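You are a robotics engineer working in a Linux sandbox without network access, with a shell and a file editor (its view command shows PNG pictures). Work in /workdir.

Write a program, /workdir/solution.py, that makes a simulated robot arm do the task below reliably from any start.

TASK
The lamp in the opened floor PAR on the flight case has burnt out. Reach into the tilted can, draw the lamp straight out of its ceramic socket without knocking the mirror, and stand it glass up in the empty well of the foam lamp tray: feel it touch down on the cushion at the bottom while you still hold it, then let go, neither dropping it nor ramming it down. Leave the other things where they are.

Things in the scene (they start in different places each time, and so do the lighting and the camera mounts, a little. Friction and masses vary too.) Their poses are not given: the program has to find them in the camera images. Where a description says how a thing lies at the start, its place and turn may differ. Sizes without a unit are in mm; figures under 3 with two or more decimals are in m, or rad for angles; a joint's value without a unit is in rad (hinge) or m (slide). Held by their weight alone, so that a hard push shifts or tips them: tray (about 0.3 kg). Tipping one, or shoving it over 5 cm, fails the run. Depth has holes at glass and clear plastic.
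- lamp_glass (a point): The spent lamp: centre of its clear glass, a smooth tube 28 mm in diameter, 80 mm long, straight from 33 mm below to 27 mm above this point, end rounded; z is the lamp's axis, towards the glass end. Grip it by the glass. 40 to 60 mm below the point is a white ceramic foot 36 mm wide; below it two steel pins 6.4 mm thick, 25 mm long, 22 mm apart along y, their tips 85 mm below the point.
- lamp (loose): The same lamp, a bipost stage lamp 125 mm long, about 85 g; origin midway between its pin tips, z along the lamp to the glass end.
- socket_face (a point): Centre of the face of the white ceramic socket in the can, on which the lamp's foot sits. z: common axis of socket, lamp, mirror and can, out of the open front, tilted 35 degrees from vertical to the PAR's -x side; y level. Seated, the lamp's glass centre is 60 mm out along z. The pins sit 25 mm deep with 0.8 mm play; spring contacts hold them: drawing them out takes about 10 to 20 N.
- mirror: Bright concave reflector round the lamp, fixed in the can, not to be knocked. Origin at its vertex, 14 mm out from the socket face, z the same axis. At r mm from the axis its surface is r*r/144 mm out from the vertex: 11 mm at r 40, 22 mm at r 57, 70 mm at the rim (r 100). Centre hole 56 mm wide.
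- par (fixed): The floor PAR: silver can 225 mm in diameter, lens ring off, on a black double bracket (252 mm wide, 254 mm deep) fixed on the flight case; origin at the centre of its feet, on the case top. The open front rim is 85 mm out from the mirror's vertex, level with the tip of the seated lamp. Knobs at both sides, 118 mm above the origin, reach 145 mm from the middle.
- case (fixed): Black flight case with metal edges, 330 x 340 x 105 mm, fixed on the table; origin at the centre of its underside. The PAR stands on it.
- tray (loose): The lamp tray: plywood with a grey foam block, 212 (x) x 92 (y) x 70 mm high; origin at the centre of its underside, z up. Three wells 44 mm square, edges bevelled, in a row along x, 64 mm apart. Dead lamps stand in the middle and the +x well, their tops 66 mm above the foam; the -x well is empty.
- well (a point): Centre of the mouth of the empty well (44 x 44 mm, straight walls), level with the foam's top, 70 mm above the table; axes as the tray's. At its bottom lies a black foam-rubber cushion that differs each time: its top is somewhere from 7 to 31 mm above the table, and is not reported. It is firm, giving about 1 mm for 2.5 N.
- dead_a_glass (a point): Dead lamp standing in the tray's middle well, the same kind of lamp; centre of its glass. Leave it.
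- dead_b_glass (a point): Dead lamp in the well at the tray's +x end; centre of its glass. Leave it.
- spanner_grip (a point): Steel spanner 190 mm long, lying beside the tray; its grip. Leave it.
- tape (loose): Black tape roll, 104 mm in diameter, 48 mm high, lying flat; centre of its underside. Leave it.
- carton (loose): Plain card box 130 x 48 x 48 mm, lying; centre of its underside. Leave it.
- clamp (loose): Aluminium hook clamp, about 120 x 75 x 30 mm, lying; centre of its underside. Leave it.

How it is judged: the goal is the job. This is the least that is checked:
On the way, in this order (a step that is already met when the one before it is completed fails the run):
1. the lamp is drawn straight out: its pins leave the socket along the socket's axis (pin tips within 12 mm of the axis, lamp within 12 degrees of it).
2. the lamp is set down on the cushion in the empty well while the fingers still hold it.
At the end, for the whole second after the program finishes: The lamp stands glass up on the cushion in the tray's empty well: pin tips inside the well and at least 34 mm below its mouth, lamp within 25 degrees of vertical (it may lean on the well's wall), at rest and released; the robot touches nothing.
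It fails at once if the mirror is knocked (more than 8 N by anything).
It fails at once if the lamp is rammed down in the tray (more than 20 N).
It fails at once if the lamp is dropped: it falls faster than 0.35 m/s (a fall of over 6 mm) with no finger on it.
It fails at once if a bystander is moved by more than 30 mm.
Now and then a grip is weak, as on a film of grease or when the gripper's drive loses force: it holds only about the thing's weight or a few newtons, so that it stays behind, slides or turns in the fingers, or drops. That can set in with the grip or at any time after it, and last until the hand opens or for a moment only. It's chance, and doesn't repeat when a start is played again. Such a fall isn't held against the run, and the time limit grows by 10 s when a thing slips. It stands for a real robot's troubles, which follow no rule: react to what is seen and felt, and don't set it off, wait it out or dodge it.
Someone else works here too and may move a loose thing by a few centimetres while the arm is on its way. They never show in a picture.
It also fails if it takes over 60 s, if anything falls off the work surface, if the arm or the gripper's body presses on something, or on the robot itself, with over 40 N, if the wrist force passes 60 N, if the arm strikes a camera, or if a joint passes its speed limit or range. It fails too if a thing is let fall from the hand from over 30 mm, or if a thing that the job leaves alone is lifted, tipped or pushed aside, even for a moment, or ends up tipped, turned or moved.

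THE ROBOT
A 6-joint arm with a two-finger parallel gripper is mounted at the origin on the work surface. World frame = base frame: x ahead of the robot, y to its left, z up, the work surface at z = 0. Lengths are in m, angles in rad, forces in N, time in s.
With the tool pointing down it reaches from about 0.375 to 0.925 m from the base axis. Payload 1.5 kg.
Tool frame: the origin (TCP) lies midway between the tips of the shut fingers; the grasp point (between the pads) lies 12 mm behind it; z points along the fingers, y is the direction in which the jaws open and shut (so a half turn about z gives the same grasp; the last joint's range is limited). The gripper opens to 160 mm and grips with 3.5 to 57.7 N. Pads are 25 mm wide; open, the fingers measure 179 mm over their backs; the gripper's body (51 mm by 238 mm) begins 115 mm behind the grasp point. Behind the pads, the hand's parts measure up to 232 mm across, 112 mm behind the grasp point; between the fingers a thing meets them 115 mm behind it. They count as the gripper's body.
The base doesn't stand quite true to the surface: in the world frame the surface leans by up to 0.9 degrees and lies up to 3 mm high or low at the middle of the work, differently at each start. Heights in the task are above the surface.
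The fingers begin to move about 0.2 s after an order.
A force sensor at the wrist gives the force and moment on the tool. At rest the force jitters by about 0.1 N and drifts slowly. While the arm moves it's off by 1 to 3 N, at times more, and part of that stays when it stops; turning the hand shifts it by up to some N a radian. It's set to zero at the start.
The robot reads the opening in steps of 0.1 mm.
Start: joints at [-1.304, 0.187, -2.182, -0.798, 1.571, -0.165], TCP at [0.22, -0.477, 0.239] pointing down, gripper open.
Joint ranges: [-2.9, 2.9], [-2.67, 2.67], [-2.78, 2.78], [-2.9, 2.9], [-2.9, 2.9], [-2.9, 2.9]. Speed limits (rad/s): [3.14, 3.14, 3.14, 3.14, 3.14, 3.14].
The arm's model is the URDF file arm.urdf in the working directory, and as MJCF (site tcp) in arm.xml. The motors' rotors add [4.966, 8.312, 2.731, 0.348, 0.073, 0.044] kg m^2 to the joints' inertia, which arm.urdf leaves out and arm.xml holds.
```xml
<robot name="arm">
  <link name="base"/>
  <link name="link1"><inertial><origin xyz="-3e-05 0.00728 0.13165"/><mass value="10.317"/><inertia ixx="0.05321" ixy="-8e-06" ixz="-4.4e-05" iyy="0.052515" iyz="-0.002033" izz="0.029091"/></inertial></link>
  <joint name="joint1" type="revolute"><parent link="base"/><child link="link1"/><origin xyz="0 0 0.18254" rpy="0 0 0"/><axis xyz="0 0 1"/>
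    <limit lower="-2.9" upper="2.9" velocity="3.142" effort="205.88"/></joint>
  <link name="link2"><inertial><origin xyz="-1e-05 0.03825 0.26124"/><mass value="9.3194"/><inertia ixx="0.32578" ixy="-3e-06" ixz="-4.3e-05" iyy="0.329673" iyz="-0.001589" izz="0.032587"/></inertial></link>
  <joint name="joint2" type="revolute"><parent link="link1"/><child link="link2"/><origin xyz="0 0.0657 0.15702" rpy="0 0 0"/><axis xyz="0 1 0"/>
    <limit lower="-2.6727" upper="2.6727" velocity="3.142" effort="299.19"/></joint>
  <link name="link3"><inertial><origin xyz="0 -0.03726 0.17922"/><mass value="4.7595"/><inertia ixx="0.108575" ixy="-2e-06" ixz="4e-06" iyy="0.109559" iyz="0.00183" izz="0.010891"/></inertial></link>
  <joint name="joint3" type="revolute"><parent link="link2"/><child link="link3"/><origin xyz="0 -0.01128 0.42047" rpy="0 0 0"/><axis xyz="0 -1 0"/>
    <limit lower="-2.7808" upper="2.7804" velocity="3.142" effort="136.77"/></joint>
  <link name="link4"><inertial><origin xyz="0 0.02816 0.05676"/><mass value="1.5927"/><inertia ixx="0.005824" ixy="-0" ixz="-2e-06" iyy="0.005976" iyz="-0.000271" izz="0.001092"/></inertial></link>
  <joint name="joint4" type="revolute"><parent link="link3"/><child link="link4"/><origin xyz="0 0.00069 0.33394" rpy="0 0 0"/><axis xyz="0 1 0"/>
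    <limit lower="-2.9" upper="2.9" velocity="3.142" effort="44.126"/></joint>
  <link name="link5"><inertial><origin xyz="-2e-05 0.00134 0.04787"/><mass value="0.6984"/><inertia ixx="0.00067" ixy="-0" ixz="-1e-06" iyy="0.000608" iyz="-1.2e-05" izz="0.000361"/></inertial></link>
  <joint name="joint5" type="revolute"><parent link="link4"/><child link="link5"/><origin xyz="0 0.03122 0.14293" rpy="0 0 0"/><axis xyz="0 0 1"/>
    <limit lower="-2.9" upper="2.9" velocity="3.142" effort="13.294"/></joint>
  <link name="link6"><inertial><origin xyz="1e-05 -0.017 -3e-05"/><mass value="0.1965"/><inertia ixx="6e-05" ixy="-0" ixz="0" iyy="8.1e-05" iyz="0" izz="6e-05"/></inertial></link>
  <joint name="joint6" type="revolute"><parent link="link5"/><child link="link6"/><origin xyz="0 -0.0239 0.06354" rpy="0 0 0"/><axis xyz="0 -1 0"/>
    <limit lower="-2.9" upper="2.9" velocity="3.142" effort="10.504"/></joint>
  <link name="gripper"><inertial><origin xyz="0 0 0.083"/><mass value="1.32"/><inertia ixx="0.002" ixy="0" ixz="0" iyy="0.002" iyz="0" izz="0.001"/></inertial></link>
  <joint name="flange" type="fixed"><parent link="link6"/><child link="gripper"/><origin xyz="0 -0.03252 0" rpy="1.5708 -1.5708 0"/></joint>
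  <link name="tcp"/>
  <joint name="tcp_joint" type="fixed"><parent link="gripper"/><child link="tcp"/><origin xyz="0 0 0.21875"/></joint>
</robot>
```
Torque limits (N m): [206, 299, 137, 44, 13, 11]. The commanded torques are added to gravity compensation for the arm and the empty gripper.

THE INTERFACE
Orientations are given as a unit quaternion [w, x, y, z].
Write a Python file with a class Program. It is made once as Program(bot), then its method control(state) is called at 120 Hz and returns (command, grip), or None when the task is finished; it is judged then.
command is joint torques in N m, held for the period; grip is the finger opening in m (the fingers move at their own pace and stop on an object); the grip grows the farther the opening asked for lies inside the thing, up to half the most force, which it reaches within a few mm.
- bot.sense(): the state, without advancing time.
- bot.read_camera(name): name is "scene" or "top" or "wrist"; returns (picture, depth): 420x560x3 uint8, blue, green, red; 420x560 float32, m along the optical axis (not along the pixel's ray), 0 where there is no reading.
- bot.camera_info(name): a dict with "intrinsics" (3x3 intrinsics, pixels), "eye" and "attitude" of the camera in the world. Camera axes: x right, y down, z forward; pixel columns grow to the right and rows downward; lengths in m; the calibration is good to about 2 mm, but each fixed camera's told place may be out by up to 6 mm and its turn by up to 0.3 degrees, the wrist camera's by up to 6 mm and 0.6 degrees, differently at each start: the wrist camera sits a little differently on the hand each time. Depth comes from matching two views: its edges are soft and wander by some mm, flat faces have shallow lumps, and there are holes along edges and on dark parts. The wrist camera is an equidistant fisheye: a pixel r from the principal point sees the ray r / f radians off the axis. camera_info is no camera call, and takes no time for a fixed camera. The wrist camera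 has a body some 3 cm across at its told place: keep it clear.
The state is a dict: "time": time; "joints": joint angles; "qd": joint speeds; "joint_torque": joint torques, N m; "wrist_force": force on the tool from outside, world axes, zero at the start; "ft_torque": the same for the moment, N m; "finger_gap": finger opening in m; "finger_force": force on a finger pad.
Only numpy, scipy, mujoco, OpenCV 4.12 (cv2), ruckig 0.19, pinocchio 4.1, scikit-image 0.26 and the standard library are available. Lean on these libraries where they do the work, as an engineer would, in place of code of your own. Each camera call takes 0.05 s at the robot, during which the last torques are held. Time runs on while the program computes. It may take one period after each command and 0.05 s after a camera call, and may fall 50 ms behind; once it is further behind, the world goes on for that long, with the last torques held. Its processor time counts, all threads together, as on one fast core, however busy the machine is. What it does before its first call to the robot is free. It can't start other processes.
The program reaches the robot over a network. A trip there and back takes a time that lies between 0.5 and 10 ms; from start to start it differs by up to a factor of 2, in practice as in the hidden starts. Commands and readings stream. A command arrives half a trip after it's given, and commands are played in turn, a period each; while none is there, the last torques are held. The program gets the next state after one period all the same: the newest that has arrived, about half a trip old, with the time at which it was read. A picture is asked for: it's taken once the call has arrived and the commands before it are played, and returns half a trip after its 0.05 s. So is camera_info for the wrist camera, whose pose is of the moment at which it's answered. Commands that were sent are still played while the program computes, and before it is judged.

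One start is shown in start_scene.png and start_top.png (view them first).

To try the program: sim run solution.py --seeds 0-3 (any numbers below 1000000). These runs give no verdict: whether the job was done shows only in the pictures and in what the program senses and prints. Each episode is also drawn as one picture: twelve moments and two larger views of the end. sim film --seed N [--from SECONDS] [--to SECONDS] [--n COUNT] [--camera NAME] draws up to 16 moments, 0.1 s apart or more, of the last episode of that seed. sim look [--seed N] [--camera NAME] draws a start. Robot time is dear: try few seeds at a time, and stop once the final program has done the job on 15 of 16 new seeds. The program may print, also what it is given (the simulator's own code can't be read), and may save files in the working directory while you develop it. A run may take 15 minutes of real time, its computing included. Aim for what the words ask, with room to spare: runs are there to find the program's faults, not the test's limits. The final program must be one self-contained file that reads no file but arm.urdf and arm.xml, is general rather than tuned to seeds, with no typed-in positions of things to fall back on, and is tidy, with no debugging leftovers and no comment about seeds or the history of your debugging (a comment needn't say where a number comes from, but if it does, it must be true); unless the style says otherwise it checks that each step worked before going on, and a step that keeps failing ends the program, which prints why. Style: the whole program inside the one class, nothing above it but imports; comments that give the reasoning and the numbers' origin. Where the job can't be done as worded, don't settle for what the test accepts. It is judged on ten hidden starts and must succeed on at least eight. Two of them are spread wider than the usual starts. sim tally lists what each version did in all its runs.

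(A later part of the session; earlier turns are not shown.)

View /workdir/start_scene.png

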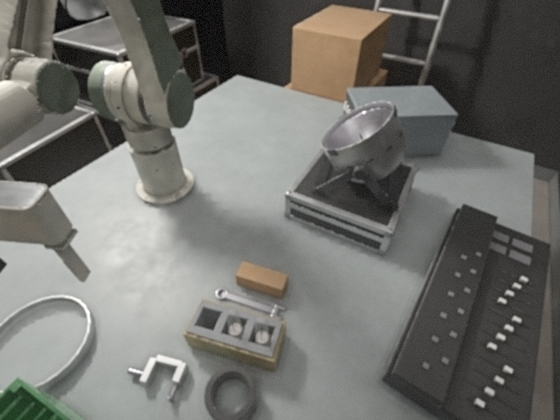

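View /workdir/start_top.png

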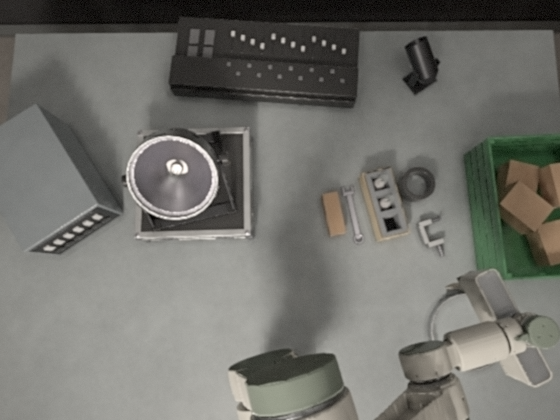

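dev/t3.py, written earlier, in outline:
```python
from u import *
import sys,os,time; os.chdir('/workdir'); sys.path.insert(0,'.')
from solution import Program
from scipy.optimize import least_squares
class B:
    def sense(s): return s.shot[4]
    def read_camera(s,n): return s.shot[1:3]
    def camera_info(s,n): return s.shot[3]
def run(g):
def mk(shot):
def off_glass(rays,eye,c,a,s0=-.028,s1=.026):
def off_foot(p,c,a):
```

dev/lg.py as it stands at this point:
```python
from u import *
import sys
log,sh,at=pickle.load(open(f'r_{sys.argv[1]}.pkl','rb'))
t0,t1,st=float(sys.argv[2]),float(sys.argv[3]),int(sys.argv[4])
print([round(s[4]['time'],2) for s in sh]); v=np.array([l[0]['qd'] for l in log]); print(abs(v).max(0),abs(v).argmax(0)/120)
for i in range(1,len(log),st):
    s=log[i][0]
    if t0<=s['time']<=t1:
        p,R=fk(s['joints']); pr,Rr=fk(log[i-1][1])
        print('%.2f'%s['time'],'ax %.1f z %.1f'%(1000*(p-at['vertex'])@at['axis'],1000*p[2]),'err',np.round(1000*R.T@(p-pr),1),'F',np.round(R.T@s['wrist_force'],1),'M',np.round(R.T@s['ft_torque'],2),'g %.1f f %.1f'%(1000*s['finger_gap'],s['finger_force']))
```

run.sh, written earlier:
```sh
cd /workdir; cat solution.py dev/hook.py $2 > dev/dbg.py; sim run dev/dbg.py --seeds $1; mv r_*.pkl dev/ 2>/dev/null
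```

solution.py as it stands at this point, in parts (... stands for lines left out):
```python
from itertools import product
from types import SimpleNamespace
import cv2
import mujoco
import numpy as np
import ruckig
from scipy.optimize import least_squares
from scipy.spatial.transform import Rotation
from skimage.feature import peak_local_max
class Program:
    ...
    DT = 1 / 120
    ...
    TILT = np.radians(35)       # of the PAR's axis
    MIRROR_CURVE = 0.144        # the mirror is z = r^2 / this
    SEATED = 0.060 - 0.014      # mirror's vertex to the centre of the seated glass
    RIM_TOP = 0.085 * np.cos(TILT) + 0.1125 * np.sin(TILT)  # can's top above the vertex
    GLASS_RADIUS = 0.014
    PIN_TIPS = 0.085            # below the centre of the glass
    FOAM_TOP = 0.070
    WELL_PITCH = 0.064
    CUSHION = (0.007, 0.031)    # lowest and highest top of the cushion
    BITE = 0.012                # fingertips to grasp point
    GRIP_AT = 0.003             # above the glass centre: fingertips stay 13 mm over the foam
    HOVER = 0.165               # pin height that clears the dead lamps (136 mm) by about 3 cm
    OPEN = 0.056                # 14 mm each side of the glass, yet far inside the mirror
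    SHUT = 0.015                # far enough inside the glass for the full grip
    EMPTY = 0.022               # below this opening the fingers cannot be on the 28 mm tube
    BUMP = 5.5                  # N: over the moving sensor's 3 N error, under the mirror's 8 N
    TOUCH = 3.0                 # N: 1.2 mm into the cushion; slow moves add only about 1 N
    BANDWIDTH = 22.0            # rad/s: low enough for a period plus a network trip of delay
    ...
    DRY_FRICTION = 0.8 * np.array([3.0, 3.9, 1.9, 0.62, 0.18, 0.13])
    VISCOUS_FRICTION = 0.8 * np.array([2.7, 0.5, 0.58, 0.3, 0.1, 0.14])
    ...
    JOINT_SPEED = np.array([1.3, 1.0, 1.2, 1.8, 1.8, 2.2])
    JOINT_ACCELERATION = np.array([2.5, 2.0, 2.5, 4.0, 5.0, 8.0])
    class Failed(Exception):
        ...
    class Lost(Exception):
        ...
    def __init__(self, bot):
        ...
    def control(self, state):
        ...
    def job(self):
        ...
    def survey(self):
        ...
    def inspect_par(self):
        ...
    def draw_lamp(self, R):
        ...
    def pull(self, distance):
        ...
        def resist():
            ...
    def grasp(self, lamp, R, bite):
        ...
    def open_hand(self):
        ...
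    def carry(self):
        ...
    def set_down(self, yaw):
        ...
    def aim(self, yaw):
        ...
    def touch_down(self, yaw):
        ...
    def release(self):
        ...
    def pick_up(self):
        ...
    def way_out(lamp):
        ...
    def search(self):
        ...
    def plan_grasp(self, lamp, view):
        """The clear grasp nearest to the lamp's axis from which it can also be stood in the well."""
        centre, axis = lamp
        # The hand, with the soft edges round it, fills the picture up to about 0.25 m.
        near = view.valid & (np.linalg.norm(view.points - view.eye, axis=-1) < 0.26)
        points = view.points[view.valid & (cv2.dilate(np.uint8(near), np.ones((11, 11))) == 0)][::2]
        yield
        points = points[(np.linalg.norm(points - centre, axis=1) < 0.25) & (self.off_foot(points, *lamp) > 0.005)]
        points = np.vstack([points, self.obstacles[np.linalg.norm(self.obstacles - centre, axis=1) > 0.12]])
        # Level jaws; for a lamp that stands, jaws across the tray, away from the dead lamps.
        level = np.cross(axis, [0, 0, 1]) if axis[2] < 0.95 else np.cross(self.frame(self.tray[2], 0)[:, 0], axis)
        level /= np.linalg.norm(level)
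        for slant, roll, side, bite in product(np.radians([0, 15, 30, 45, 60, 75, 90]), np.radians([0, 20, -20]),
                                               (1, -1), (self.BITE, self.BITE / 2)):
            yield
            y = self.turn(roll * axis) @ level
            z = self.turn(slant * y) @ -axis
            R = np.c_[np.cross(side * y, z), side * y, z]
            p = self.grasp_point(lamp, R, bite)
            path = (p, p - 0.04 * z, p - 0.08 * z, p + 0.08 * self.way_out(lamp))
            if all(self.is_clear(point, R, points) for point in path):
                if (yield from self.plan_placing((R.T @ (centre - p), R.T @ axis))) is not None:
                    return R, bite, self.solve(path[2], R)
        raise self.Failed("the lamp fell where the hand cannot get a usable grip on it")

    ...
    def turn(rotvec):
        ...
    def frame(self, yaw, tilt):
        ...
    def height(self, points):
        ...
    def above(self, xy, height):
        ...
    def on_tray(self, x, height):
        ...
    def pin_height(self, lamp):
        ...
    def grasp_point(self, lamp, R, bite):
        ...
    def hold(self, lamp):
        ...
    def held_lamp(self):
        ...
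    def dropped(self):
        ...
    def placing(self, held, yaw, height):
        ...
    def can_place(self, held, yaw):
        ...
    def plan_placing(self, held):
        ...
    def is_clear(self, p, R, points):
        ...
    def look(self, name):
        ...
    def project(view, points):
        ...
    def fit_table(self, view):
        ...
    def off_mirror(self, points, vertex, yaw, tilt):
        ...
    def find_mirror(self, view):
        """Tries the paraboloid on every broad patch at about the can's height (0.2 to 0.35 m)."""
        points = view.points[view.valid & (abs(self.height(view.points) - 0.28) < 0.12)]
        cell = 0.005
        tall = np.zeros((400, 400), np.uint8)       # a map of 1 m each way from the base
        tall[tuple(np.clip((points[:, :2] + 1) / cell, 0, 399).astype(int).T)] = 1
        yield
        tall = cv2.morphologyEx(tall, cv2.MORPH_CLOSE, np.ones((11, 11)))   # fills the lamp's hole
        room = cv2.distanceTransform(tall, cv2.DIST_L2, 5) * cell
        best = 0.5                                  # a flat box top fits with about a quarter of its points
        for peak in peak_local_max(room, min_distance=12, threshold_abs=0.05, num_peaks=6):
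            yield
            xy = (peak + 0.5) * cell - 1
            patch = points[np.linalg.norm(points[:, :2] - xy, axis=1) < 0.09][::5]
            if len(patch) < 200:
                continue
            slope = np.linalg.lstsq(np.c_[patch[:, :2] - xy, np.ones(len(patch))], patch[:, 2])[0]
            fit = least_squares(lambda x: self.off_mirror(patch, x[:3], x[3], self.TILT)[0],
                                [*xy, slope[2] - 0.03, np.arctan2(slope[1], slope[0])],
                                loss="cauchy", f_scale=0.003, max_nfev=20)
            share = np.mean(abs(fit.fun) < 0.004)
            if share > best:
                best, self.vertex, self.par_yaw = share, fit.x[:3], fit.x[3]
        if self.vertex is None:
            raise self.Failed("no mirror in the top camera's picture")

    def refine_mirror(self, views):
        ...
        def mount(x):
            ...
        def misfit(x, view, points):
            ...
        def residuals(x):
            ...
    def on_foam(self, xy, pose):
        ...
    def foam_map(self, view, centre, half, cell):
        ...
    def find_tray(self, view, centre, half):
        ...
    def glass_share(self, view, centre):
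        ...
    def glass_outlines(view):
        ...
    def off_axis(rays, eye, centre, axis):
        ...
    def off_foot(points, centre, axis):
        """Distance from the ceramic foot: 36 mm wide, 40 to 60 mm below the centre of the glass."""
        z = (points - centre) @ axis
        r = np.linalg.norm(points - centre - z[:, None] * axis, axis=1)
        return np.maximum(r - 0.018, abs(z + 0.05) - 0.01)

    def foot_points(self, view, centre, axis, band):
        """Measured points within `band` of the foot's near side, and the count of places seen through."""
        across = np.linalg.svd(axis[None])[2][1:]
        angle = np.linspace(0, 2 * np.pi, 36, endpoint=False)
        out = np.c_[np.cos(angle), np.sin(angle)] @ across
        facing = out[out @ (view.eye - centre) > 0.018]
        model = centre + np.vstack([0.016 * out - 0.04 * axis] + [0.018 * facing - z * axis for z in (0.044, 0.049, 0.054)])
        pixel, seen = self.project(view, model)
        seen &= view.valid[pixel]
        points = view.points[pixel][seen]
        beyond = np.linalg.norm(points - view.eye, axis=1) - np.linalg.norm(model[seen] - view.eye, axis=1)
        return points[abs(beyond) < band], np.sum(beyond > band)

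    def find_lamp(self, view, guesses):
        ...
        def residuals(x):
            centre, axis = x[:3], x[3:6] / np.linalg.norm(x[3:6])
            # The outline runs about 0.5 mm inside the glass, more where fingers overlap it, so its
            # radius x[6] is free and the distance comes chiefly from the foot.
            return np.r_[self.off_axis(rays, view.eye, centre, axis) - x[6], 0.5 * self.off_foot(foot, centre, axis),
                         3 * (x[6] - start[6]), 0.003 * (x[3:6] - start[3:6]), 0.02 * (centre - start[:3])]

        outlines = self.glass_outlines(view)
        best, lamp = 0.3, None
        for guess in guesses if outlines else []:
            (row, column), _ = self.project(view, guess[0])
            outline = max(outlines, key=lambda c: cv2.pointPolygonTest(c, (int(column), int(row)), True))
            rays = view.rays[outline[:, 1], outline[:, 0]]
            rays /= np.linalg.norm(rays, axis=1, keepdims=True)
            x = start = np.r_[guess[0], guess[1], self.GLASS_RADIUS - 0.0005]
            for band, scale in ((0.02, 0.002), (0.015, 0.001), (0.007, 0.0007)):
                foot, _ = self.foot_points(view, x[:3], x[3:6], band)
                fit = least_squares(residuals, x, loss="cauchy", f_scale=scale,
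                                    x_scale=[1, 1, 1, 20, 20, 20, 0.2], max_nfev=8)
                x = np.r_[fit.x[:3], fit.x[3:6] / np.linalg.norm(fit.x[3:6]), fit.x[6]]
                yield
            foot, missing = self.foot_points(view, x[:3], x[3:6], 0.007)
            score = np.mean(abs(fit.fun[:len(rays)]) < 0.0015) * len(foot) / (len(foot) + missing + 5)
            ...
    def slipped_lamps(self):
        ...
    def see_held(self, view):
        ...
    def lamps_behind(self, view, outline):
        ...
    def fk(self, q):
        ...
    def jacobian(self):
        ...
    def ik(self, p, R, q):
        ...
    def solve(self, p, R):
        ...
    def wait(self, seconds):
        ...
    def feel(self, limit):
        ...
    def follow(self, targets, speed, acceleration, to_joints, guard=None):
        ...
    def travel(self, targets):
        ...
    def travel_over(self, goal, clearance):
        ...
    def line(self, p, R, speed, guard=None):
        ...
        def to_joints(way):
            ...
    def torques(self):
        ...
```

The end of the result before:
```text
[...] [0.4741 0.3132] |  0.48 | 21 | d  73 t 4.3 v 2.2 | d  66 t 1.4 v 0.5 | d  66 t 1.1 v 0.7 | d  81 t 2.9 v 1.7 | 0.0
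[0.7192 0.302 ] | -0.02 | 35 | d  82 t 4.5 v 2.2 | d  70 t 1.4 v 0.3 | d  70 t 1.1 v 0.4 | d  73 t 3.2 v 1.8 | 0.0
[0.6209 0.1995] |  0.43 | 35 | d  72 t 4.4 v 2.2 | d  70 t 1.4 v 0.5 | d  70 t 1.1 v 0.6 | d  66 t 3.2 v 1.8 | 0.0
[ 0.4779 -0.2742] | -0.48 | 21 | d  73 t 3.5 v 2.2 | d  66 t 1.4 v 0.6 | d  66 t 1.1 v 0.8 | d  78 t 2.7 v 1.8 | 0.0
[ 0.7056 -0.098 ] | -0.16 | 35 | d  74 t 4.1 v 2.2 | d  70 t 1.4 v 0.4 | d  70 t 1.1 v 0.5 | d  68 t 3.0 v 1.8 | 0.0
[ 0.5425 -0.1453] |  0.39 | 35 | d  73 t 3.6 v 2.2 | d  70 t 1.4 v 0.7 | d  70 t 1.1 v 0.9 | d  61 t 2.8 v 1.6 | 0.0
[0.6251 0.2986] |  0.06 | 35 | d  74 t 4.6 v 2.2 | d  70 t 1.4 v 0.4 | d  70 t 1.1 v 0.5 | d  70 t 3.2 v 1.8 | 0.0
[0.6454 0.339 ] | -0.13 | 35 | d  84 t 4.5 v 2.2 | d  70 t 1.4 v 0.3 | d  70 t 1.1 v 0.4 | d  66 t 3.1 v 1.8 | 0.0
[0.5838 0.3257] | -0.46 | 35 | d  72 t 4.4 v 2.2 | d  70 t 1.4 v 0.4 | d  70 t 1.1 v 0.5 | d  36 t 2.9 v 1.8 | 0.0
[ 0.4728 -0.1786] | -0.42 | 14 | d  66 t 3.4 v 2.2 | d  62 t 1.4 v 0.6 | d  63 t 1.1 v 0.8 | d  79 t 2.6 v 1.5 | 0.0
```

```bash
cd /workdir; python3 - <<'E'
s=open('solution.py').read()
a=s.index("        across = np.linalg.svd(axis[None])"); b=s.index("        pixel, seen = self.project(view, model)")
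s=s[:a]+'''        # Only the shoulder and upper half, 45 degrees each way: nearer its outline the depth is smeared.
        side = np.cross(axis, view.eye - centre)
        side /= np.linalg.norm(side) + 1e-9
        angle = np.radians(np.linspace(-45, 45, 15))[:, None]
        out = np.cos(angle) * np.cross(side, axis) + np.sin(angle) * side
        model = centre + np.vstack([r * out - z * axis for r, z in
                                    ((0.016, 0.040), (0.018, 0.042), (0.018, 0.046), (0.018, 0.050))])
'''+s[b:]
s=s.replace("0.5 * self.off_foot(foot, centre, axis),","self.off_foot(foot, centre, axis),")
s=s.replace('''                fit = least_squares(residuals, x, loss="cauchy", f_scale=scale,
                                    x_scale=[1, 1, 1, 20, 20, 20, 0.2], max_nfev=8)
                x = np.r_[fit.x[:3], fit.x[3:6] / np.linalg.norm(fit.x[3:6]), fit.x[6]]
''','''                # Where the outline runs on into another hole it is far off, and so counts for little.
                weights = 1 / np.hypot(1, residuals(x) / scale)
                x = least_squares(lambda x: weights * residuals(x), x, method="lm", xtol=1e-3, max_nfev=40).x
                x[3:6] /= np.linalg.norm(x[3:6])
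''')
s=s.replace("((0.02, 0.002), (0.015, 0.001), (0.007, 0.0007))","((0.02, 0.003), (0.015, 0.001), (0.01, 0.001), (0.007, 0.0007))")
s=s.replace("abs(fit.fun[:len(rays)])","abs(residuals(x)[:len(rays)])")
open('solution.py','w').write(s)
E
cd dev; python3 t5.py | head -8
```

```text
5 | [-2.  -1.3 -4.6] -0.8 21ms | [-1.9 -1.3 -4.9] -0.7 19ms | [-2.4 -1.4 -3.4] -1.2 11ms | [-2.1 -1.3 -4.3] -0.9 24ms | [-2.  -1.3 -4.7] -0.8 57ms | [-2.1 -1.3 -4.4] -0.9 24ms
6 | [-2.3 -1.2 -4.2] -1.0 12ms | [-2.2 -1.2 -4.4] -1.0 23ms | [-2.9 -1.3 -2.4] -1.5 14ms | [-2.4 -1.2 -3.8] -1.1 25ms | [-2.1 -1.2 -4.6] -0.9 54ms | [-2.4 -1.2 -3.8] -1.1 21ms
7 | [-2.3 -1.1 -4.2] -1.0 10ms | [-2.2 -1.1 -4.4] -1.0 18ms | [-2.3 -1.1 -4.1] -1.0 10ms | [-2.3 -1.1 -4. ] -1.2 24ms | [-2.2 -1.1 -4.4] -1.0 55ms | [-2.3 -1.1 -4.1] -1.1 29ms
8 | [-2.4 -1.2 -4.1] -1.1 14ms | [-2.3 -1.1 -4.3] -1.1 19ms | [-2.9 -1.3 -2.8] -1.4 13ms | [-2.6 -1.2 -3.6] -1.3 72ms | [-2.3 -1.1 -4.4] -1.0 68ms | [-2.4 -1.2 -4. ] -1.2 93ms
5 | [ 0.1 -0.5 -4. ] -16.2 11ms | [ 0.1 -0.5 -4. ] -16.1 29ms | [-0.3 -0.6 -2.7] -16.8 13ms | [-0.1 -0.6 -3.5] -16.5 27ms | [-0.1 -0.6 -3.4] -16.5 56ms | [-0.2 -0.6 -3. ] -16.7 29ms
6 | [-0.6 -0.4 -3.3] -16.2 13ms | [-0.6 -0.4 -3.4] -16.1 27ms | [-0.7 -0.4 -3. ] -16.4 10ms | [-0.7 -0.4 -2.9] -16.4 25ms | [-0.7 -0.4 -3. ] -16.4 56ms | [-0.6 -0.4 -3.2] -16.5 25ms
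7 | [-0.4 -0.4 -3.8] -16.0 11ms | [-0.3 -0.4 -3.9] -16.0 29ms | [-0.5 -0.4 -3.5] -16.3 11ms | [-0.5 -0.4 -3.5] -16.2 30ms | [-0.5 -0.4 -3.4] -16.3 56ms | [-0.5 -0.4 -3.5] -16.3 23ms
8 | [-0.4 -0.4 -3.7] -16.3 11ms | [-0.3 -0.3 -4. ] -16.1 25ms | [-0.5 -0.4 -3.4] -16.5 10ms | [-0.5 -0.4 -3.2] -16.8 30ms | [-0.5 -0.4 -3.3] -16.6 59ms | [ 1.3  0.1 -8. ] -15.7 70ms
```

```bash
cd /workdir/dev; cat > t6.py <<'E'
from t3 import *
for k in (23050,92897):
    log,sh,at=pickle.load(open(f'dev/r_{k}.pkl','rb'))
    P,v=mk(sh[6]); P.fit_table(v); P.tray=at['tray']; w=P.on_tray(-.064,0); pts=v.points[v.valid]; h=P.height(pts)
    print('cushion',np.median(h[(np.linalg.norm(pts[:,:2]-w[:2],axis=1)<.012)&(h<.05)]))
    c0=at['vertex']+.046*at['axis']; a0=at['axis']; p,R=fk(sh[4][4]['joints']); held=(R.T@(c0-p),R.T@a0); print(held)
    for i in (3,5,6,8):
        P,v=mk(sh[i]); P.held=held; c,a=P.held_lamp(); x=v.hand[:,0]-a*(a@v.hand[:,0]); x/=np.linalg.norm(x); (r,cc),_=P.project(v,c-.04*a+.016*x)
        print(i,[(round(1000*(q-c)@x,1).item(),round(1000*(q-c)@a,1).item()) for q in v.points[r+6:r-18:-1,cc][v.valid[r+6:r-18:-1,cc]]])
E
python3 t6.py
```

```text
cushion 0.021767134953438405
(array([ 0.0001,  0.0005, -0.0088]), array([-0.0071, -0.0013, -1.    ]))
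3 [(11.3, -40.3), (11.9, -40.7), (12.5, -41.5), (13.3, -41.3), (13.6, -43.3), (13.8, -45.2), (14.4, -45.8), (14.8, -47.3), (15.4, -48.1), (15.4, -51.0), (15.8, -52.8), (15.9, -55.6), (16.2, -57.6), (16.6, -59.7), (17.0, -61.2), (18.2, -59.6), (18.7, -60.9), (19.6, -60.4), (20.5, -59.9), (21.2, -60.6), (21.6, -62.5), (22.8, -60.6), (25.1, -53.2), (27.6, -44.8)]
5 [(11.6, -40.2), (12.2, -40.8), (13.3, -39.5), (13.3, -42.4), (13.7, -43.6), (14.1, -45.1), (14.4, -46.9), (15.1, -47.0), (15.8, -47.6), (15.8, -50.7), (15.5, -55.0), (14.4, -62.8), (11.6, -78.1), (8.8, -93.8), (8.2, -100.7), (9.4, -99.5), (9.9, -101.4), (11.0, -100.7), (11.7, -101.6), (12.6, -101.7), (13.3, -102.8), (14.6, -101.4), (15.3, -102.4), (16.4, -101.4)]
6 [(11.1, -41.2), (12.2, -40.0), (12.8, -40.5), (13.5, -40.7), (14.0, -41.5), (14.2, -43.9), (14.3, -46.2), (15.0, -46.5), (15.3, -48.4), (16.2, -48.0), (15.8, -53.0), (12.2, -71.0), (-1.7, -133.2), (-17.0, -202.7), (-21.6, -228.2), (-20.3, -228.3), (-19.3, -230.0), (-18.0, -229.9), (-16.6, -229.8), (-15.4, -230.5), (-14.0, -230.4), (-12.7, -230.5), (-11.2, -230.1)]
8 [(11.2, -40.5), (11.9, -40.6), (12.5, -41.0), (12.9, -42.5), (13.3, -44.1), (14.3, -43.0), (14.0, -47.2), (14.9, -46.8), (15.1, -48.8), (15.8, -49.2), (15.2, -55.0), (13.8, -64.0), (11.2, -82.0), (13.5, -75.9), (21.8, -46.7), (24.2, -39.3), (25.0, -39.3), (25.8, -38.8), (26.5, -39.0), (27.2, -38.9), (28.0, -38.7), (28.7, -39.1)]
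cushion 0.023177817676576333
(array([ 0.0006,  0.0001, -0.0089]), array([-0.242 , -0.0006, -0.9703]))
3 [(11.8, -40.1), (11.9, -41.6), (13.2, -40.6), (14.0, -40.5), (14.2, -41.7), (14.7, -42.4), (14.8, -43.8), (15.3, -44.4), (15.0, -46.8), (15.9, -46.7), (15.7, -49.0), (16.7, -48.5), (17.2, -49.1), (17.2, -51.0), (17.3, -52.6), (17.4, -54.2), (17.6, -55.6), (16.8, -59.3), (17.5, -59.6), (17.6, -61.4), (18.6, -61.0), (19.6, -60.7), (20.8, -59.6)]
5 [(11.7, -41.7), (12.9, -40.9), (13.6, -41.0), (14.5, -40.8), (14.9, -41.7), (15.2, -42.7), (15.6, -43.4), (16.0, -44.5), (16.2, -45.8), (16.7, -46.3), (17.1, -47.2), (17.3, -48.5), (17.9, -49.1), (18.2, -50.2), (18.3, -51.8), (18.4, -53.4), (16.9, -58.9), (15.0, -65.4), (9.4, -80.8), (2.6, -101.8), (3.7, -101.5)]
6 [(11.5, -40.7), (12.3, -40.8), (12.9, -41.1), (13.1, -42.3), (14.1, -42.0), (14.2, -43.4), (14.9, -43.6), (15.5, -44.0), (15.5, -45.8), (15.5, -47.5), (16.2, -47.8), (16.5, -48.9), (17.0, -49.5), (17.0, -51.4), (17.4, -52.2), (17.9, -53.0), (17.4, -55.9), (15.1, -63.5), (3.9, -92.0), (-19.2, -150.1), (-30.5, -180.2), (-30.1, -182.3), (-28.7, -182.0)]
8 [(11.7, -40.5), (12.3, -40.9), (13.4, -40.2), (13.5, -41.7), (13.8, -42.8), (14.5, -42.9), (15.5, -42.5), (15.4, -44.5), (15.7, -45.5), (16.3, -46.0), (16.7, -46.7), (16.9, -48.2), (17.9, -47.7), (20.0, -44.6), (22.2, -41.3), (23.8, -39.4), (24.9, -38.7), (25.6, -38.6), (25.9, -39.7), (27.1, -38.7)]
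```

```bash
cd /workdir; python3 - <<'E'
s=open('solution.py').read()
s=s.replace('''        return np.maximum(r - 0.018, abs(z + 0.05) - 0.01)
''','''        # In the wrist camera's depth its shoulder was measured to fall away from r 13 mm at about 60 degrees.
        return np.max([r - 0.018, abs(z + 0.05) - 0.01, 0.87 * (r - 0.013) + 0.5 * (z + 0.04)], axis=0)
''')
s=s.replace("((0.016, 0.040), (0.018, 0.042), (0.018, 0.046), (0.018, 0.050))","((0.0125, 0.040), (0.0135, 0.041), (0.015, 0.0435), (0.017, 0.047))")
s=s.replace("self.off_foot(points, *lamp) > 0.005","self.off_foot(points, *lamp) > 0.007")
open('solution.py','w').write(s)
E
cd dev; python3 t5.py | head -8; cd ..; sh dev/run.sh 2-5
```

```text
5 | [-0.5 -0.9 -8.3] -0.5 13ms | [-0.2 -0.9 -8.7] -0.7 11ms | [-0.6 -1.  -7.8] -0.7 14ms | [-0.6 -0.9 -8. ] -0.5 32ms | [-0.4 -0.9 -8.4] -0.5 59ms | [-0.6 -0.9 -8. ] -0.6 30ms
6 | [-0.6 -0.8 -8.1] -0.5 14ms | [ 0.  -0.7 -9.5] -1.0 13ms | [-0.8 -0.8 -7.8] -0.7 14ms | [-0.8 -0.8 -7.8] -0.6 28ms | [-0.6 -0.8 -8.2] -0.6 66ms | [-0.7 -0.8 -7.8] -0.7 32ms
7 | [-0.6 -0.7 -8.3] -0.5 11ms | [  0.4  -0.5 -10.5] -0.9 11ms | [-0.7 -0.7 -8.1] -0.5 11ms | [-0.7 -0.7 -8.1] -0.6 28ms | [-0.5 -0.7 -8.4] -0.6 70ms | [-0.7 -0.7 -8.1] -0.5 26ms
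8 | [-0.7 -0.8 -8.4] -0.3 12ms | [-0.7 -0.8 -8.1] -1.2 13ms | [-1.1 -0.9 -7. ] -0.9 13ms | [-0.8 -0.8 -8. ] -0.5 80ms | [-0.7 -0.8 -8.1] -0.5 75ms | [-0.9 -0.8 -7.8] -0.6 137ms
5 | [ 1.4 -0.1 -7.5] -15.2 12ms | [ 1.5 -0.1 -7.5] -15.2 29ms | [ 1.4 -0.2 -7.2] -15.4 12ms | [ 1.3 -0.2 -7.1] -15.4 31ms | [ 1.4 -0.2 -7.4] -15.2 66ms | [ 1.4 -0.2 -7.3] -15.4 32ms
6 | [ 0.8  0.  -6.8] -15.3 11ms | [ 0.8  0.  -6.8] -15.3 24ms | [ 0.7  0.  -6.8] -15.3 11ms | [ 0.7 -0.  -6.6] -15.3 24ms | [ 0.8  0.  -6.8] -15.4 64ms | [ 0.7  0.  -6.8] -15.3 24ms
7 | [ 1.  -0.  -7.3] -15.2 11ms | [ 1.  -0.  -7.3] -15.2 25ms | [ 0.9 -0.1 -7. ] -15.3 11ms | [ 0.8 -0.1 -6.9] -15.3 25ms | [ 0.9 -0.1 -7.2] -15.3 60ms | [ 0.9 -0.1 -7. ] -15.3 25ms
8 | [ 1.   0.  -7.3] -15.3 10ms | [ 1.   0.  -7.3] -15.3 25ms | [ 1.  -0.  -7.2] -15.3 11ms | [ 0.9 -0.  -7.1] -15.4 80ms | [ 1.   0.  -7.3] -15.3 56ms | [ 0.6 -0.1 -6.3] -15.8 65ms
seed 2: stopped at 0.00 s: the program stopped with an error, or used up its computing time (0.0 s)
  peaks (forces smoothed over 0.04 s; joint_speed as a share of its limit): {'wrist_N': 0.0, 'joint_speed': 0.0}
  printed:
    Traceback (most recent call last):
      File "/workdir/dev/dbg.py", line 841, in control
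        s.log.append((st, s.q.copy(), s.grip, s.in_contact))
                                              ^^^^^^^^^^^^
    AttributeError: 'Program' object has no attribute 'in_contact'
seed 3: stopped at 0.00 s: the program stopped with an error, or used up its computing time (0.0 s)
  peaks (forces smoothed over 0.04 s; joint_speed as a share of its limit): {'wrist_N': 0.0, 'joint_speed': 0.0}
  printed:
    Traceback (most recent call last):
      File "/workdir/dev/dbg.py", line 841, in control
        s.log.append((st, s.q.copy(), s.grip, s.in_contact))
                                              ^^^^^^^^^^^^
    AttributeError: 'Program' object has no attribute 'in_contact'
seed 4: stopped at 0.00 s: the program stopped with an error, or used up its computing time (0.0 s)
  peaks (forces smoothed over 0.04 s; joint_speed as a share of its limit): {'wrist_N': 0.0, 'joint_speed': 0.0}
  printed:
    Traceback (most recent call last):
      File "/workdir/dev/dbg.py", line 841, in control
        s.log.append((st, s.q.copy(), s.grip, s.in_contact))
                                              ^^^^^^^^^^^^
    AttributeError: 'Program' object has no attribute 'in_contact'
seed 5: stopped at 0.00 s: the program stopped with an error, or used up its computing time (0.0 s)
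  peaks (forces smoothed over 0.04 s; joint_speed as a share of its limit): {'wrist_N': 0.0, 'joint_speed': 0.0}
  printed:
    Traceback (most recent call last):
      File "/workdir/dev/dbg.py", line 841, in control
        s.log.append((st, s.q.copy(), s.grip, s.in_contact))
                                              ^^^^^^^^^^^^
    AttributeError: 'Program' object has no attribute 'in_contact'
4 run
```

```bash
cd /workdir; sed -i 's/s.in_contact/s.compliant/' dev/hook.py; sh dev/run.sh 2-5
```

```text
seed 2: ran (1.77 s)
  peaks (forces smoothed over 0.04 s; joint_speed as a share of its limit): {'wrist_N': 1.88, 'joint_speed': 0.03}
  printed:
    0.47 tray [ 0.521  -0.3398  2.8314]
    Traceback (most recent call last):
      File "/workdir/dev/dbg.py", line 838, in control
        r = super().control(st)
      File "/workdir/dev/dbg.py", line 88, in control
        next(self.task)
        ~~~~^^^^^^^^^^^
      File "/workdir/dev/dbg.py", line 100, in job
        fetch = self.draw_lamp((yield from self.inspect_par()))
                                ^^^^^^^^^^^^^^^^^^^^^^^^^^^^^
      File "/workdir/dev/dbg.py", line 133, in inspect_par
        glass = self.vertex + self.SEATED * self.axis
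                              ~~~~~~~~~~~~^~~~~~~~~~~
    TypeError: unsupported operand type(s) for *: 'float' and 'NoneType'
    
    log 23050 0.4667
seed 3: ran (1.77 s)
  peaks (forces smoothed over 0.04 s; joint_speed as a share of its limit): {'wrist_N': 1.87, 'joint_speed': 0.03}
  printed:
    0.47 tray [0.5592 0.2156 2.9067]
    Traceback (most recent call last):
      File "/workdir/dev/dbg.py", line 838, in control
        r = super().control(st)
      File "/workdir/dev/dbg.py", line 88, in control
        next(self.task)
        ~~~~^^^^^^^^^^^
      File "/workdir/dev/dbg.py", line 100, in job
        fetch = self.draw_lamp((yield from self.inspect_par()))
                                ^^^^^^^^^^^^^^^^^^^^^^^^^^^^^
      File "/workdir/dev/dbg.py", line 133, in inspect_par
        glass = self.vertex + self.SEATED * self.axis
                              ~~~~~~~~~~~~^~~~~~~~~~~
    TypeError: unsupported operand type(s) for *: 'float' and 'NoneType'
    
    log 92897 0.4667
seed 4: ran (1.77 s)
  peaks (forces smoothed over 0.04 s; joint_speed as a share of its limit): {'wrist_N': 1.86, 'joint_speed': 0.03}
  printed:
    0.47 tray [ 0.5487 -0.3015  2.9078]
    Traceback (most recent call last):
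      File "/workdir/dev/dbg.py", line 838, in control
        r = super().control(st)
      File "/workdir/dev/dbg.py", line 88, in control
        next(self.task)
        ~~~~^^^^^^^^^^^
      File "/workdir/dev/dbg.py", line 100, in job
        fetch = self.draw_lamp((yield from self.inspect_par()))
                                ^^^^^^^^^^^^^^^^^^^^^^^^^^^^^
      File "/workdir/dev/dbg.py", line 133, in inspect_par
        glass = self.vertex + self.SEATED * self.axis
                              ~~~~~~~~~~~~^~~~~~~~~~~
    TypeError: unsupported operand type(s) for *: 'float' and 'NoneType'
    
    log 69628 0.4667
seed 5: ran (1.77 s)
  peaks (forces smoothed over 0.04 s; joint_speed as a share of its limit): {'wrist_N': 1.89, 'joint_speed': 0.03}
  printed:
    0.47 tray [0.5314 0.1609 2.7995]
    Traceback (most recent call last):
      File "/workdir/dev/dbg.py", line 838, in control
        r = super().control(st)
      File "/workdir/dev/dbg.py", line 88, in control
        next(self.task)
        ~~~~^^^^^^^^^^^
      File "/workdir/dev/dbg.py", line 100, in job
        fetch = self.draw_lamp((yield from self.inspect_par()))
                                ^^^^^^^^^^^^^^^^^^^^^^^^^^^^^
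      File "/workdir/dev/dbg.py", line 133, in inspect_par
        glass = self.vertex + self.SEATED * self.axis
                              ~~~~~~~~~~~~^~~~~~~~~~~
    TypeError: unsupported operand type(s) for *: 'float' and 'NoneType'
    
    log 46493 0.475
seed 2 drawn, picture: /workdir/pics/film_16_2.png
seed 3 drawn, picture: /workdir/pics/film_16_3.png
seed 4 drawn, picture: /workdir/pics/film_16_4.png
seed 5 drawn, picture: /workdir/pics/film_16_5.png
4 run
```

```bash
cd /workdir; python3 - <<'E'
s=open('solution.py').read()
s=s.replace('''            raise self.Failed("no mirror in the top camera's picture")
''','''            raise self.Failed("no mirror in the top camera's picture")
        self.axis = -self.frame(self.par_yaw, self.TILT)[:, 2]
''')
open('solution.py','w').write(s)
E
sh dev/run.sh 4
```

```text
seed 4: ran (21.11 s, 0.05 s of it while the program computed)
  peaks (forces smoothed over 0.04 s; joint_speed as a share of its limit): {'wrist_N': 6.96, 'joint_speed': 0.71}
  printed:
    0.47 tray [ 0.5487 -0.3015  2.9078]
    5.34 par [0.595  0.1965 0.2134] -0.129 [-2.4484  0.0511  0.      1.0027 -0.1905  0.    ]
    7.87 held [-0.1 -0.1 -8.9] [-0.  0.] gap 27.3 f 28.9
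    9.29 held [ 0.3 -0.5 -7.8] [-0.4 -0.1] gap 27.3 f 28.8
    13.73 tray [ 0.5524 -0.3033 -0.2224]
    13.77 held [ 0.3 -0.5 -7.9] [-0.6 -0.3] gap 27.3 f 28.8
    15.19 tray [ 0.5525 -0.3034 -0.2266]
    15.22 held [ 0.3 -0.5 -7.7] [-0.6 -0.2] gap 27.3 f 28.8
    17.75 held [ 0.2 -0.6 -7.7] [-0.1  0. ] gap 27.3 f 28.8
    Touched down with 3.9 N, pins 46 mm below the mouth.
    Done: the lamp stands in the well.
    log 69628 19.7583
seed 4 drawn, picture: /workdir/pics/film_17_4.png
1 run
```

View /workdir/pics/film_17_4.png

```bash
cd /workdir/dev; python3 lg.py 69628 17.2 18.8 6; sh run.sh 5-9
```

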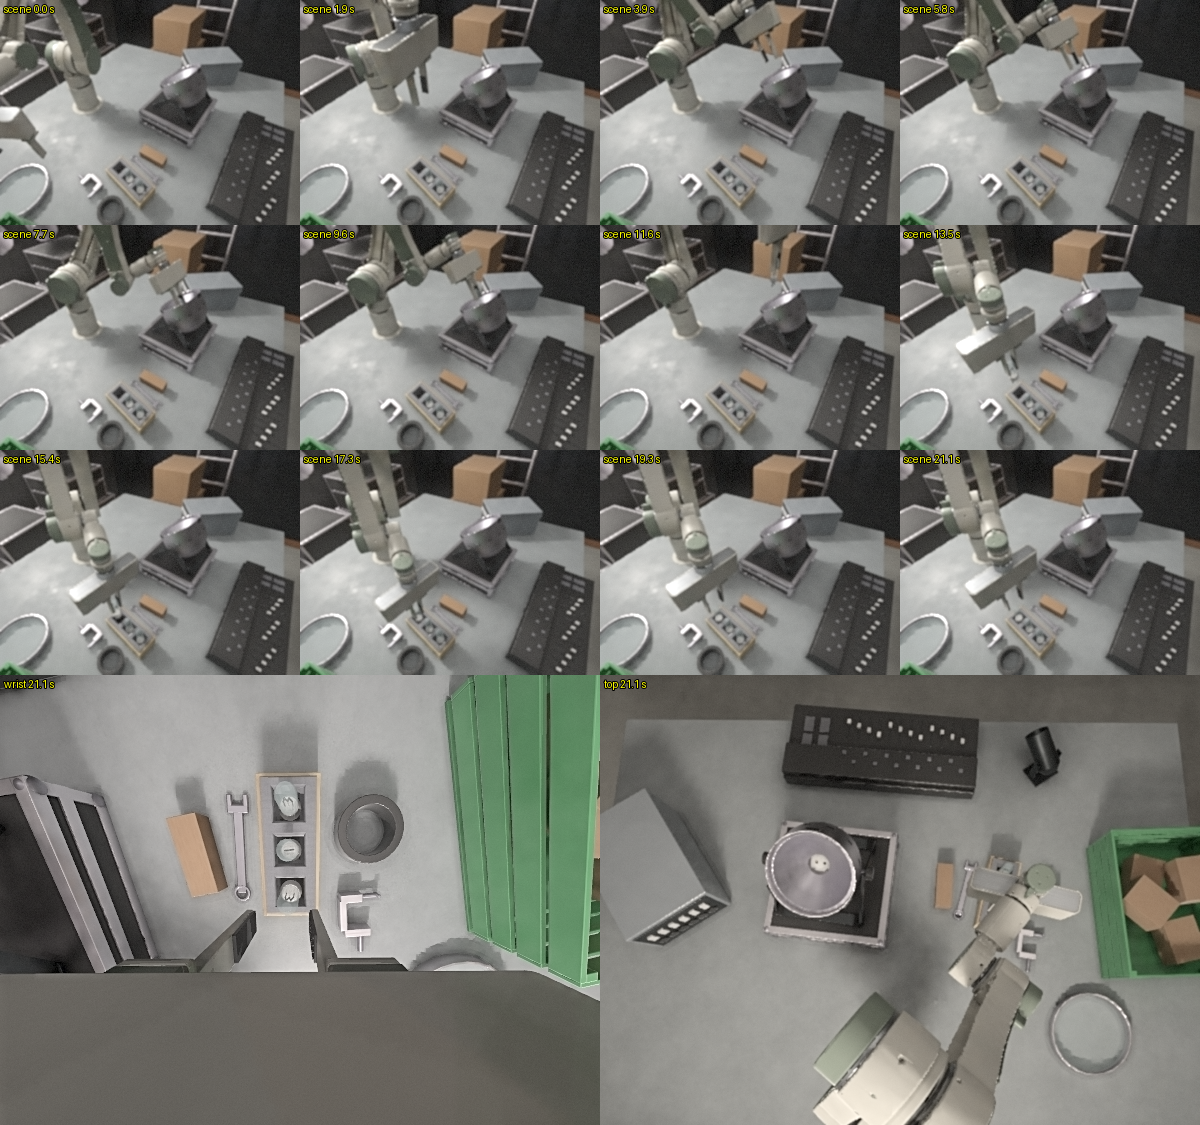

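```text
[0.12, 0.47, 3.93, 5.2, 9.19, 13.41, 14.87, 17.66, 19.7]
[1.302  0.576  0.9762 1.8111 0.3362 2.1958] [ 2.0667  9.6417 10.55    3.025  10.5833  4.2667]
17.22 ax -66.9 z 106.3 err [ 0.1 -0.2  0. ] F [1.3 0.3 0.3] M [ 0.    0.06 -0.02] g 27.3 f 28.8
17.27 ax -67.7 z 105.3 err [ 0.1 -0.2 -0. ] F [1.1 0.4 0.8] M [ 0.01  0.04 -0.02] g 27.3 f 28.8
17.32 ax -68.5 z 104.4 err [ 0.1 -0.2 -0. ] F [ 0.9 -0.2  0.3] M [ 0.02  0.05 -0.01] g 27.3 f 28.8
17.37 ax -69.3 z 103.4 err [ 0.1 -0.2 -0. ] F [ 1.2 -0.3  0.5] M [0.03 0.05 0.  ] g 27.3 f 28.8
17.42 ax -70.1 z 102.4 err [ 0.1 -0.2 -0.1] F [1.5 0.2 0.5] M [ 0.02  0.06 -0.01] g 27.3 f 28.8
17.47 ax -70.9 z 101.5 err [ 0.2 -0.1 -0.2] F [ 1.3 -0.2 -1. ] M [ 0.09 -0.05 -0.01] g 27.3 f 28.8
17.52 ax -71.7 z 100.8 err [ 0.5 -0.1 -0.4] F [ 0.6 -1.1 -2.9] M [ 0.22 -0.2  -0.  ] g 27.3 f 28.9
17.57 ax -72.0 z 100.3 err [ 0.4 -0.1 -0.2] F [ 0.3 -0.9 -2.5] M [ 0.2  -0.17 -0.01] g 27.3 f 28.8
17.62 ax -71.8 z 100.8 err [ 0.8 -0.  -0.7] F [ 0.5 -1.1 -3.3] M [ 0.28 -0.29  0.  ] g 27.3 f 28.8
17.72 ax -71.9 z 100.6 err [ 0.6 -0.1 -0.5] F [ 0.7 -1.2 -3. ] M [ 0.24 -0.2  -0.01] g 27.3 f 28.8
17.77 ax -71.9 z 100.7 err [ 0.7 -0.1 -0.5] F [ 0.7 -1.1 -2.8] M [ 0.24 -0.22 -0.01] g 27.3 f 28.8
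17.82 ax -71.9 z 100.6 err [ 0.6 -0.1 -0.4] F [ 0.7 -1.1 -2.8] M [ 0.23 -0.19 -0.01] g 27.3 f 28.8
17.87 ax -71.8 z 100.7 err [ 0.6 -0.1 -0.2] F [ 0.7 -1.  -2.8] M [ 0.22 -0.17 -0.  ] g 27.3 f 28.8
17.92 ax -71.7 z 100.8 err [ 0.5 -0.1 -0.2] F [ 0.9 -0.9 -2.5] M [ 0.17 -0.13 -0.  ] g 27.3 f 28.8
17.97 ax -71.5 z 100.9 err [ 0.5 -0.1 -0.2] F [ 0.9 -0.7 -2.5] M [ 0.13 -0.08 -0.01] g 27.3 f 28.8
18.02 ax -71.4 z 101.0 err [ 0.3 -0.1 -0.1] F [ 1.1 -0.7 -2. ] M [ 0.1  -0.04 -0.01] g 27.3 f 28.8
18.07 ax -71.3 z 101.1 err [ 0.3 -0.1 -0. ] F [ 1.2 -0.4 -2. ] M [ 0.06 -0.02 -0.01] g 27.3 f 28.8
18.12 ax -71.1 z 101.2 err [ 0.2 -0.2 -0. ] F [ 1.6 -0.3 -1.6] M [ 0.04  0.03 -0.01] g 27.3 f 28.8
18.17 ax -71.0 z 101.3 err [ 0.1 -0.2  0. ] F [ 1.6 -0.1 -1.4] M [ 0.    0.07 -0.02] g 27.3 f 28.9
18.22 ax -70.9 z 101.4 err [ 0.  -0.2  0.1] F [ 1.8  0.3 -1. ] M [-0.03  0.09 -0.02] g 27.3 f 28.9
18.27 ax -70.8 z 101.5 err [ 0.  -0.2  0. ] F [ 1.7  0.3 -1. ] M [-0.03  0.08 -0.02] g 27.3 f 28.8
18.32 ax -70.8 z 101.4 err [ 0.  -0.2  0.1] F [ 1.7  0.2 -0.9] M [-0.04  0.1  -0.01] g 27.3 f 28.9
18.37 ax -70.8 z 101.5 err [ 0.  -0.2  0.1] F [ 1.7  0.3 -0.9] M [-0.03  0.1  -0.02] g 27.3 f 28.9
18.42 ax -70.8 z 101.5 err [ 0.  -0.2  0.1] F [ 1.7  0.2 -1. ] M [-0.02  0.1  -0.02] g 27.3 f 28.8
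18.47 ax -70.9 z 101.4 err [-0.1 -0.2  0.1] F [ 1.6 -0.  -0.1] M [ 0.02  0.07 -0.  ] g 29.6 f 0.0
18.52 ax -70.9 z 101.2 err [-0.3 -0.3  0.3] F [1.3 0.3 0.3] M [ 0.02  0.05 -0.02] g 36.9 f 0.0
18.57 ax -70.9 z 101.3 err [-0.2 -0.3  0.3] F [1.4 0.3 0.1] M [ 0.01  0.05 -0.01] g 46.0 f 0.0
18.62 ax -70.9 z 101.3 err [-0.1 -0.2  0.2] F [1.5 0.3 0.1] M [ 0.01  0.05 -0.02] g 52.5 f 0.0
18.67 ax -70.8 z 101.3 err [-0.2 -0.2  0.3] F [1.4 0.1 0.1] M [ 0.01  0.06 -0.02] g 54.7 f 0.0
18.72 ax -70.3 z 101.6 err [-0.7 -0.4  0.7] F [1.1 0.  1.3] M [ 0.02  0.05 -0.01] g 55.6 f 0.0
18.77 ax -68.7 z 103.5 err [-0.8 -0.4  0.8] F [ 0.9 -0.2  1.2] M [ 0.02  0.03 -0.01] g 55.9 f 0.0
seed 5: ran (20.29 s, 0.05 s of it while the program computed)
  peaks (forces smoothed over 0.04 s; joint_speed as a share of its limit): {'wrist_N': 6.82, 'joint_speed': 0.71}
  printed:
    0.47 tray [0.5314 0.1609 2.7995]
    4.70 par [ 0.6441 -0.2654  0.2077] -0.105 [ -6.7469  -6.6862   0.     -19.5675   3.9461   0.    ]
    7.33 held [-0.3  0.8 -8.9] [-0.  -0.1] gap 27.3 f 28.8
    8.75 held [-0.3 -1.9 -9. ] [-0.6 -0.8] gap 27.3 f 28.8
    13.02 tray [ 0.5321  0.1578 -0.3232]
    13.05 held [-0.4 -1.9 -8.9] [-0.7 -0.8] gap 27.3 f 28.8
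    14.60 tray [ 0.5323  0.1598 -0.3247]
    14.63 held [-0.4 -2.  -8.7] [-0.7 -0.7] gap 27.3 f 28.8
    17.09 held [-0.4 -1.8 -8.9] [-0.2 -0.7] gap 27.3 f 28.8
    Touched down with 3.6 N, pins 45 mm below the mouth.
    Done: the lamp stands in the well.
    log 46493 18.9417
seed 6: ran (22.62 s, 0.05 s of it while the program computed)
  peaks (forces smoothed over 0.04 s; joint_speed as a share of its limit): {'wrist_N': 7.62, 'joint_speed': 0.71}
  printed:
    0.47 tray [ 0.5972 -0.2708  3.0337]
    5.37 par [0.4667 0.2776 0.2216] -0.24 [-0.5142 -1.7321  0.      0.0087 -0.0739  0.    ]
    7.89 held [ 0.  -0.1 -8.9] [0.1 0. ] gap 27.3 f 28.9
    The lamp stayed in its socket, -0 mm out; gripping again.
    9.47 held [ 0.8 -0.1 -9.3] [0.  0.1] gap 27.3 f 28.8
    10.89 held [ 1.  -0.4 -8.9] [-0.3 -0. ] gap 27.3 f 28.8
    15.33 tray [ 0.5979 -0.2719 -0.1189]
    15.37 held [ 1.  -0.3 -9.2] [-0.3 -0. ] gap 27.3 f 28.8
    16.81 tray [ 0.5977 -0.2716 -0.1178]
    16.84 held [ 1.  -0.1 -9.3] [-0.4 -0.1] gap 27.3 f 28.9
    19.23 held [ 0.9 -0.4 -8.8] [0.2 0. ] gap 27.3 f 28.9
    Touched down with 3.8 N, pins 44 mm below the mouth.
    Done: the lamp stands in the well.
    log 53777 21.275
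seed 7: ran (20.71 s, 0.05 s of it while the program computed)
  peaks (forces smoothed over 0.04 s; joint_speed as a share of its limit): {'wrist_N': 7.64, 'joint_speed': 0.71}
  printed:
    0.47 tray [0.5907 0.282  0.2102]
    4.80 par [ 0.6077 -0.1916  0.2155] -0.171 [-0.2198  1.6088  0.      0.8922  0.7376  0.    ]
    7.47 held [-0.1 -0.  -8.9] [ 0.1 -0. ] gap 27.3 f 28.8
    8.89 held [-0.1 -0.9 -8.5] [-0.5 -0.5] gap 27.3 f 28.8
    13.34 tray [0.5928 0.2838 0.2317]
    13.38 held [ 0.  -0.9 -8.8] [-0.4 -0.5] gap 27.3 f 28.8
    14.83 tray [0.5927 0.2843 0.2264]
    14.87 held [ 0.1 -0.9 -8.7] [-0.7 -0.6] gap 27.3 f 28.8
    17.28 held [-0.2 -0.8 -8.6] [-0.  -0.5] gap 27.3 f 28.8
    Touched down with 4.1 N, pins 44 mm below the mouth.
    Done: the lamp stands in the well.
    log 20645 19.3583
seed 8: ran (21.47 s)
  peaks (forces smoothed over 0.04 s; joint_speed as a share of its limit): {'wrist_N': 6.69, 'joint_speed': 0.71}
  printed:
    0.47 tray [ 0.5559 -0.2793  3.046 ]
    5.47 par [0.5496 0.2809 0.2147] -0.059 [ 0.4804  1.6882  0.      1.3988 -0.5551  0.    ]
    8.14 held [-0.2 -0.4 -8.9] [-0.   0.1] gap 27.3 f 28.8
    9.57 held [-0.2 -1.1 -7.9] [-1.  -0.9] gap 27.3 f 28.8
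    14.07 tray [ 0.5553 -0.2803 -0.0921]
    14.11 held [-0.1 -1.  -8.3] [-1.  -0.9] gap 27.3 f 28.8
    15.56 tray [ 0.5556 -0.2797 -0.0961]
    15.59 held [ 0.  -1.2 -8.1] [-1.  -0.8] gap 27.3 f 28.8
    18.20 held [-0.2 -1.1 -7.7] [-0.5 -0.9] gap 27.3 f 28.8
    Touched down with 3.8 N, pins 48 mm below the mouth.
    Done: the lamp stands in the well.
    log 30903 20.1667
seed 9: ran (19.71 s, 0.05 s of it while the program computed)
  peaks (forces smoothed over 0.04 s; joint_speed as a share of its limit): {'wrist_N': 6.47, 'joint_speed': 0.71}
  printed:
    0.47 tray [0.6361 0.2717 0.2913]
    4.43 par [ 0.5304 -0.2116  0.2169] -0.152 [-2.0198 -1.9897  0.      2.384  -1.2502  0.    ]
    6.91 held [ 0.6 -0.  -9. ] [-13.6  -0. ] gap 27.3 f 28.9
    8.32 held [ 0.9 -0.1 -7.3] [-15.4  -0.4] gap 27.3 f 28.8
    12.32 tray [0.6306 0.269  0.2959]
    12.36 held [ 0.8 -0.2 -7.1] [-14.7  -0.2] gap 27.3 f 28.8
    13.80 tray [0.6316 0.2694 0.2917]
    13.83 held [ 0.9 -0.3 -7.5] [-15.3  -0.3] gap 27.3 f 28.8
    16.52 held [ 1.  -0.1 -7.6] [-14.9  -0.4] gap 27.3 f 28.8
    Touched down with 4.0 N, pins 49 mm below the mouth.
    Done: the lamp stands in the well.
    log 79332 18.3583
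seed 5 drawn, picture: /workdir/pics/film_22_5.png
seed 6 drawn, picture: /workdir/pics/film_22_6.png
seed 7 drawn, picture: /workdir/pics/film_22_7.png
seed 8 drawn, picture: /workdir/pics/film_22_8.png
seed 9 drawn, picture: /workdir/pics/film_22_9.png
5 run
```

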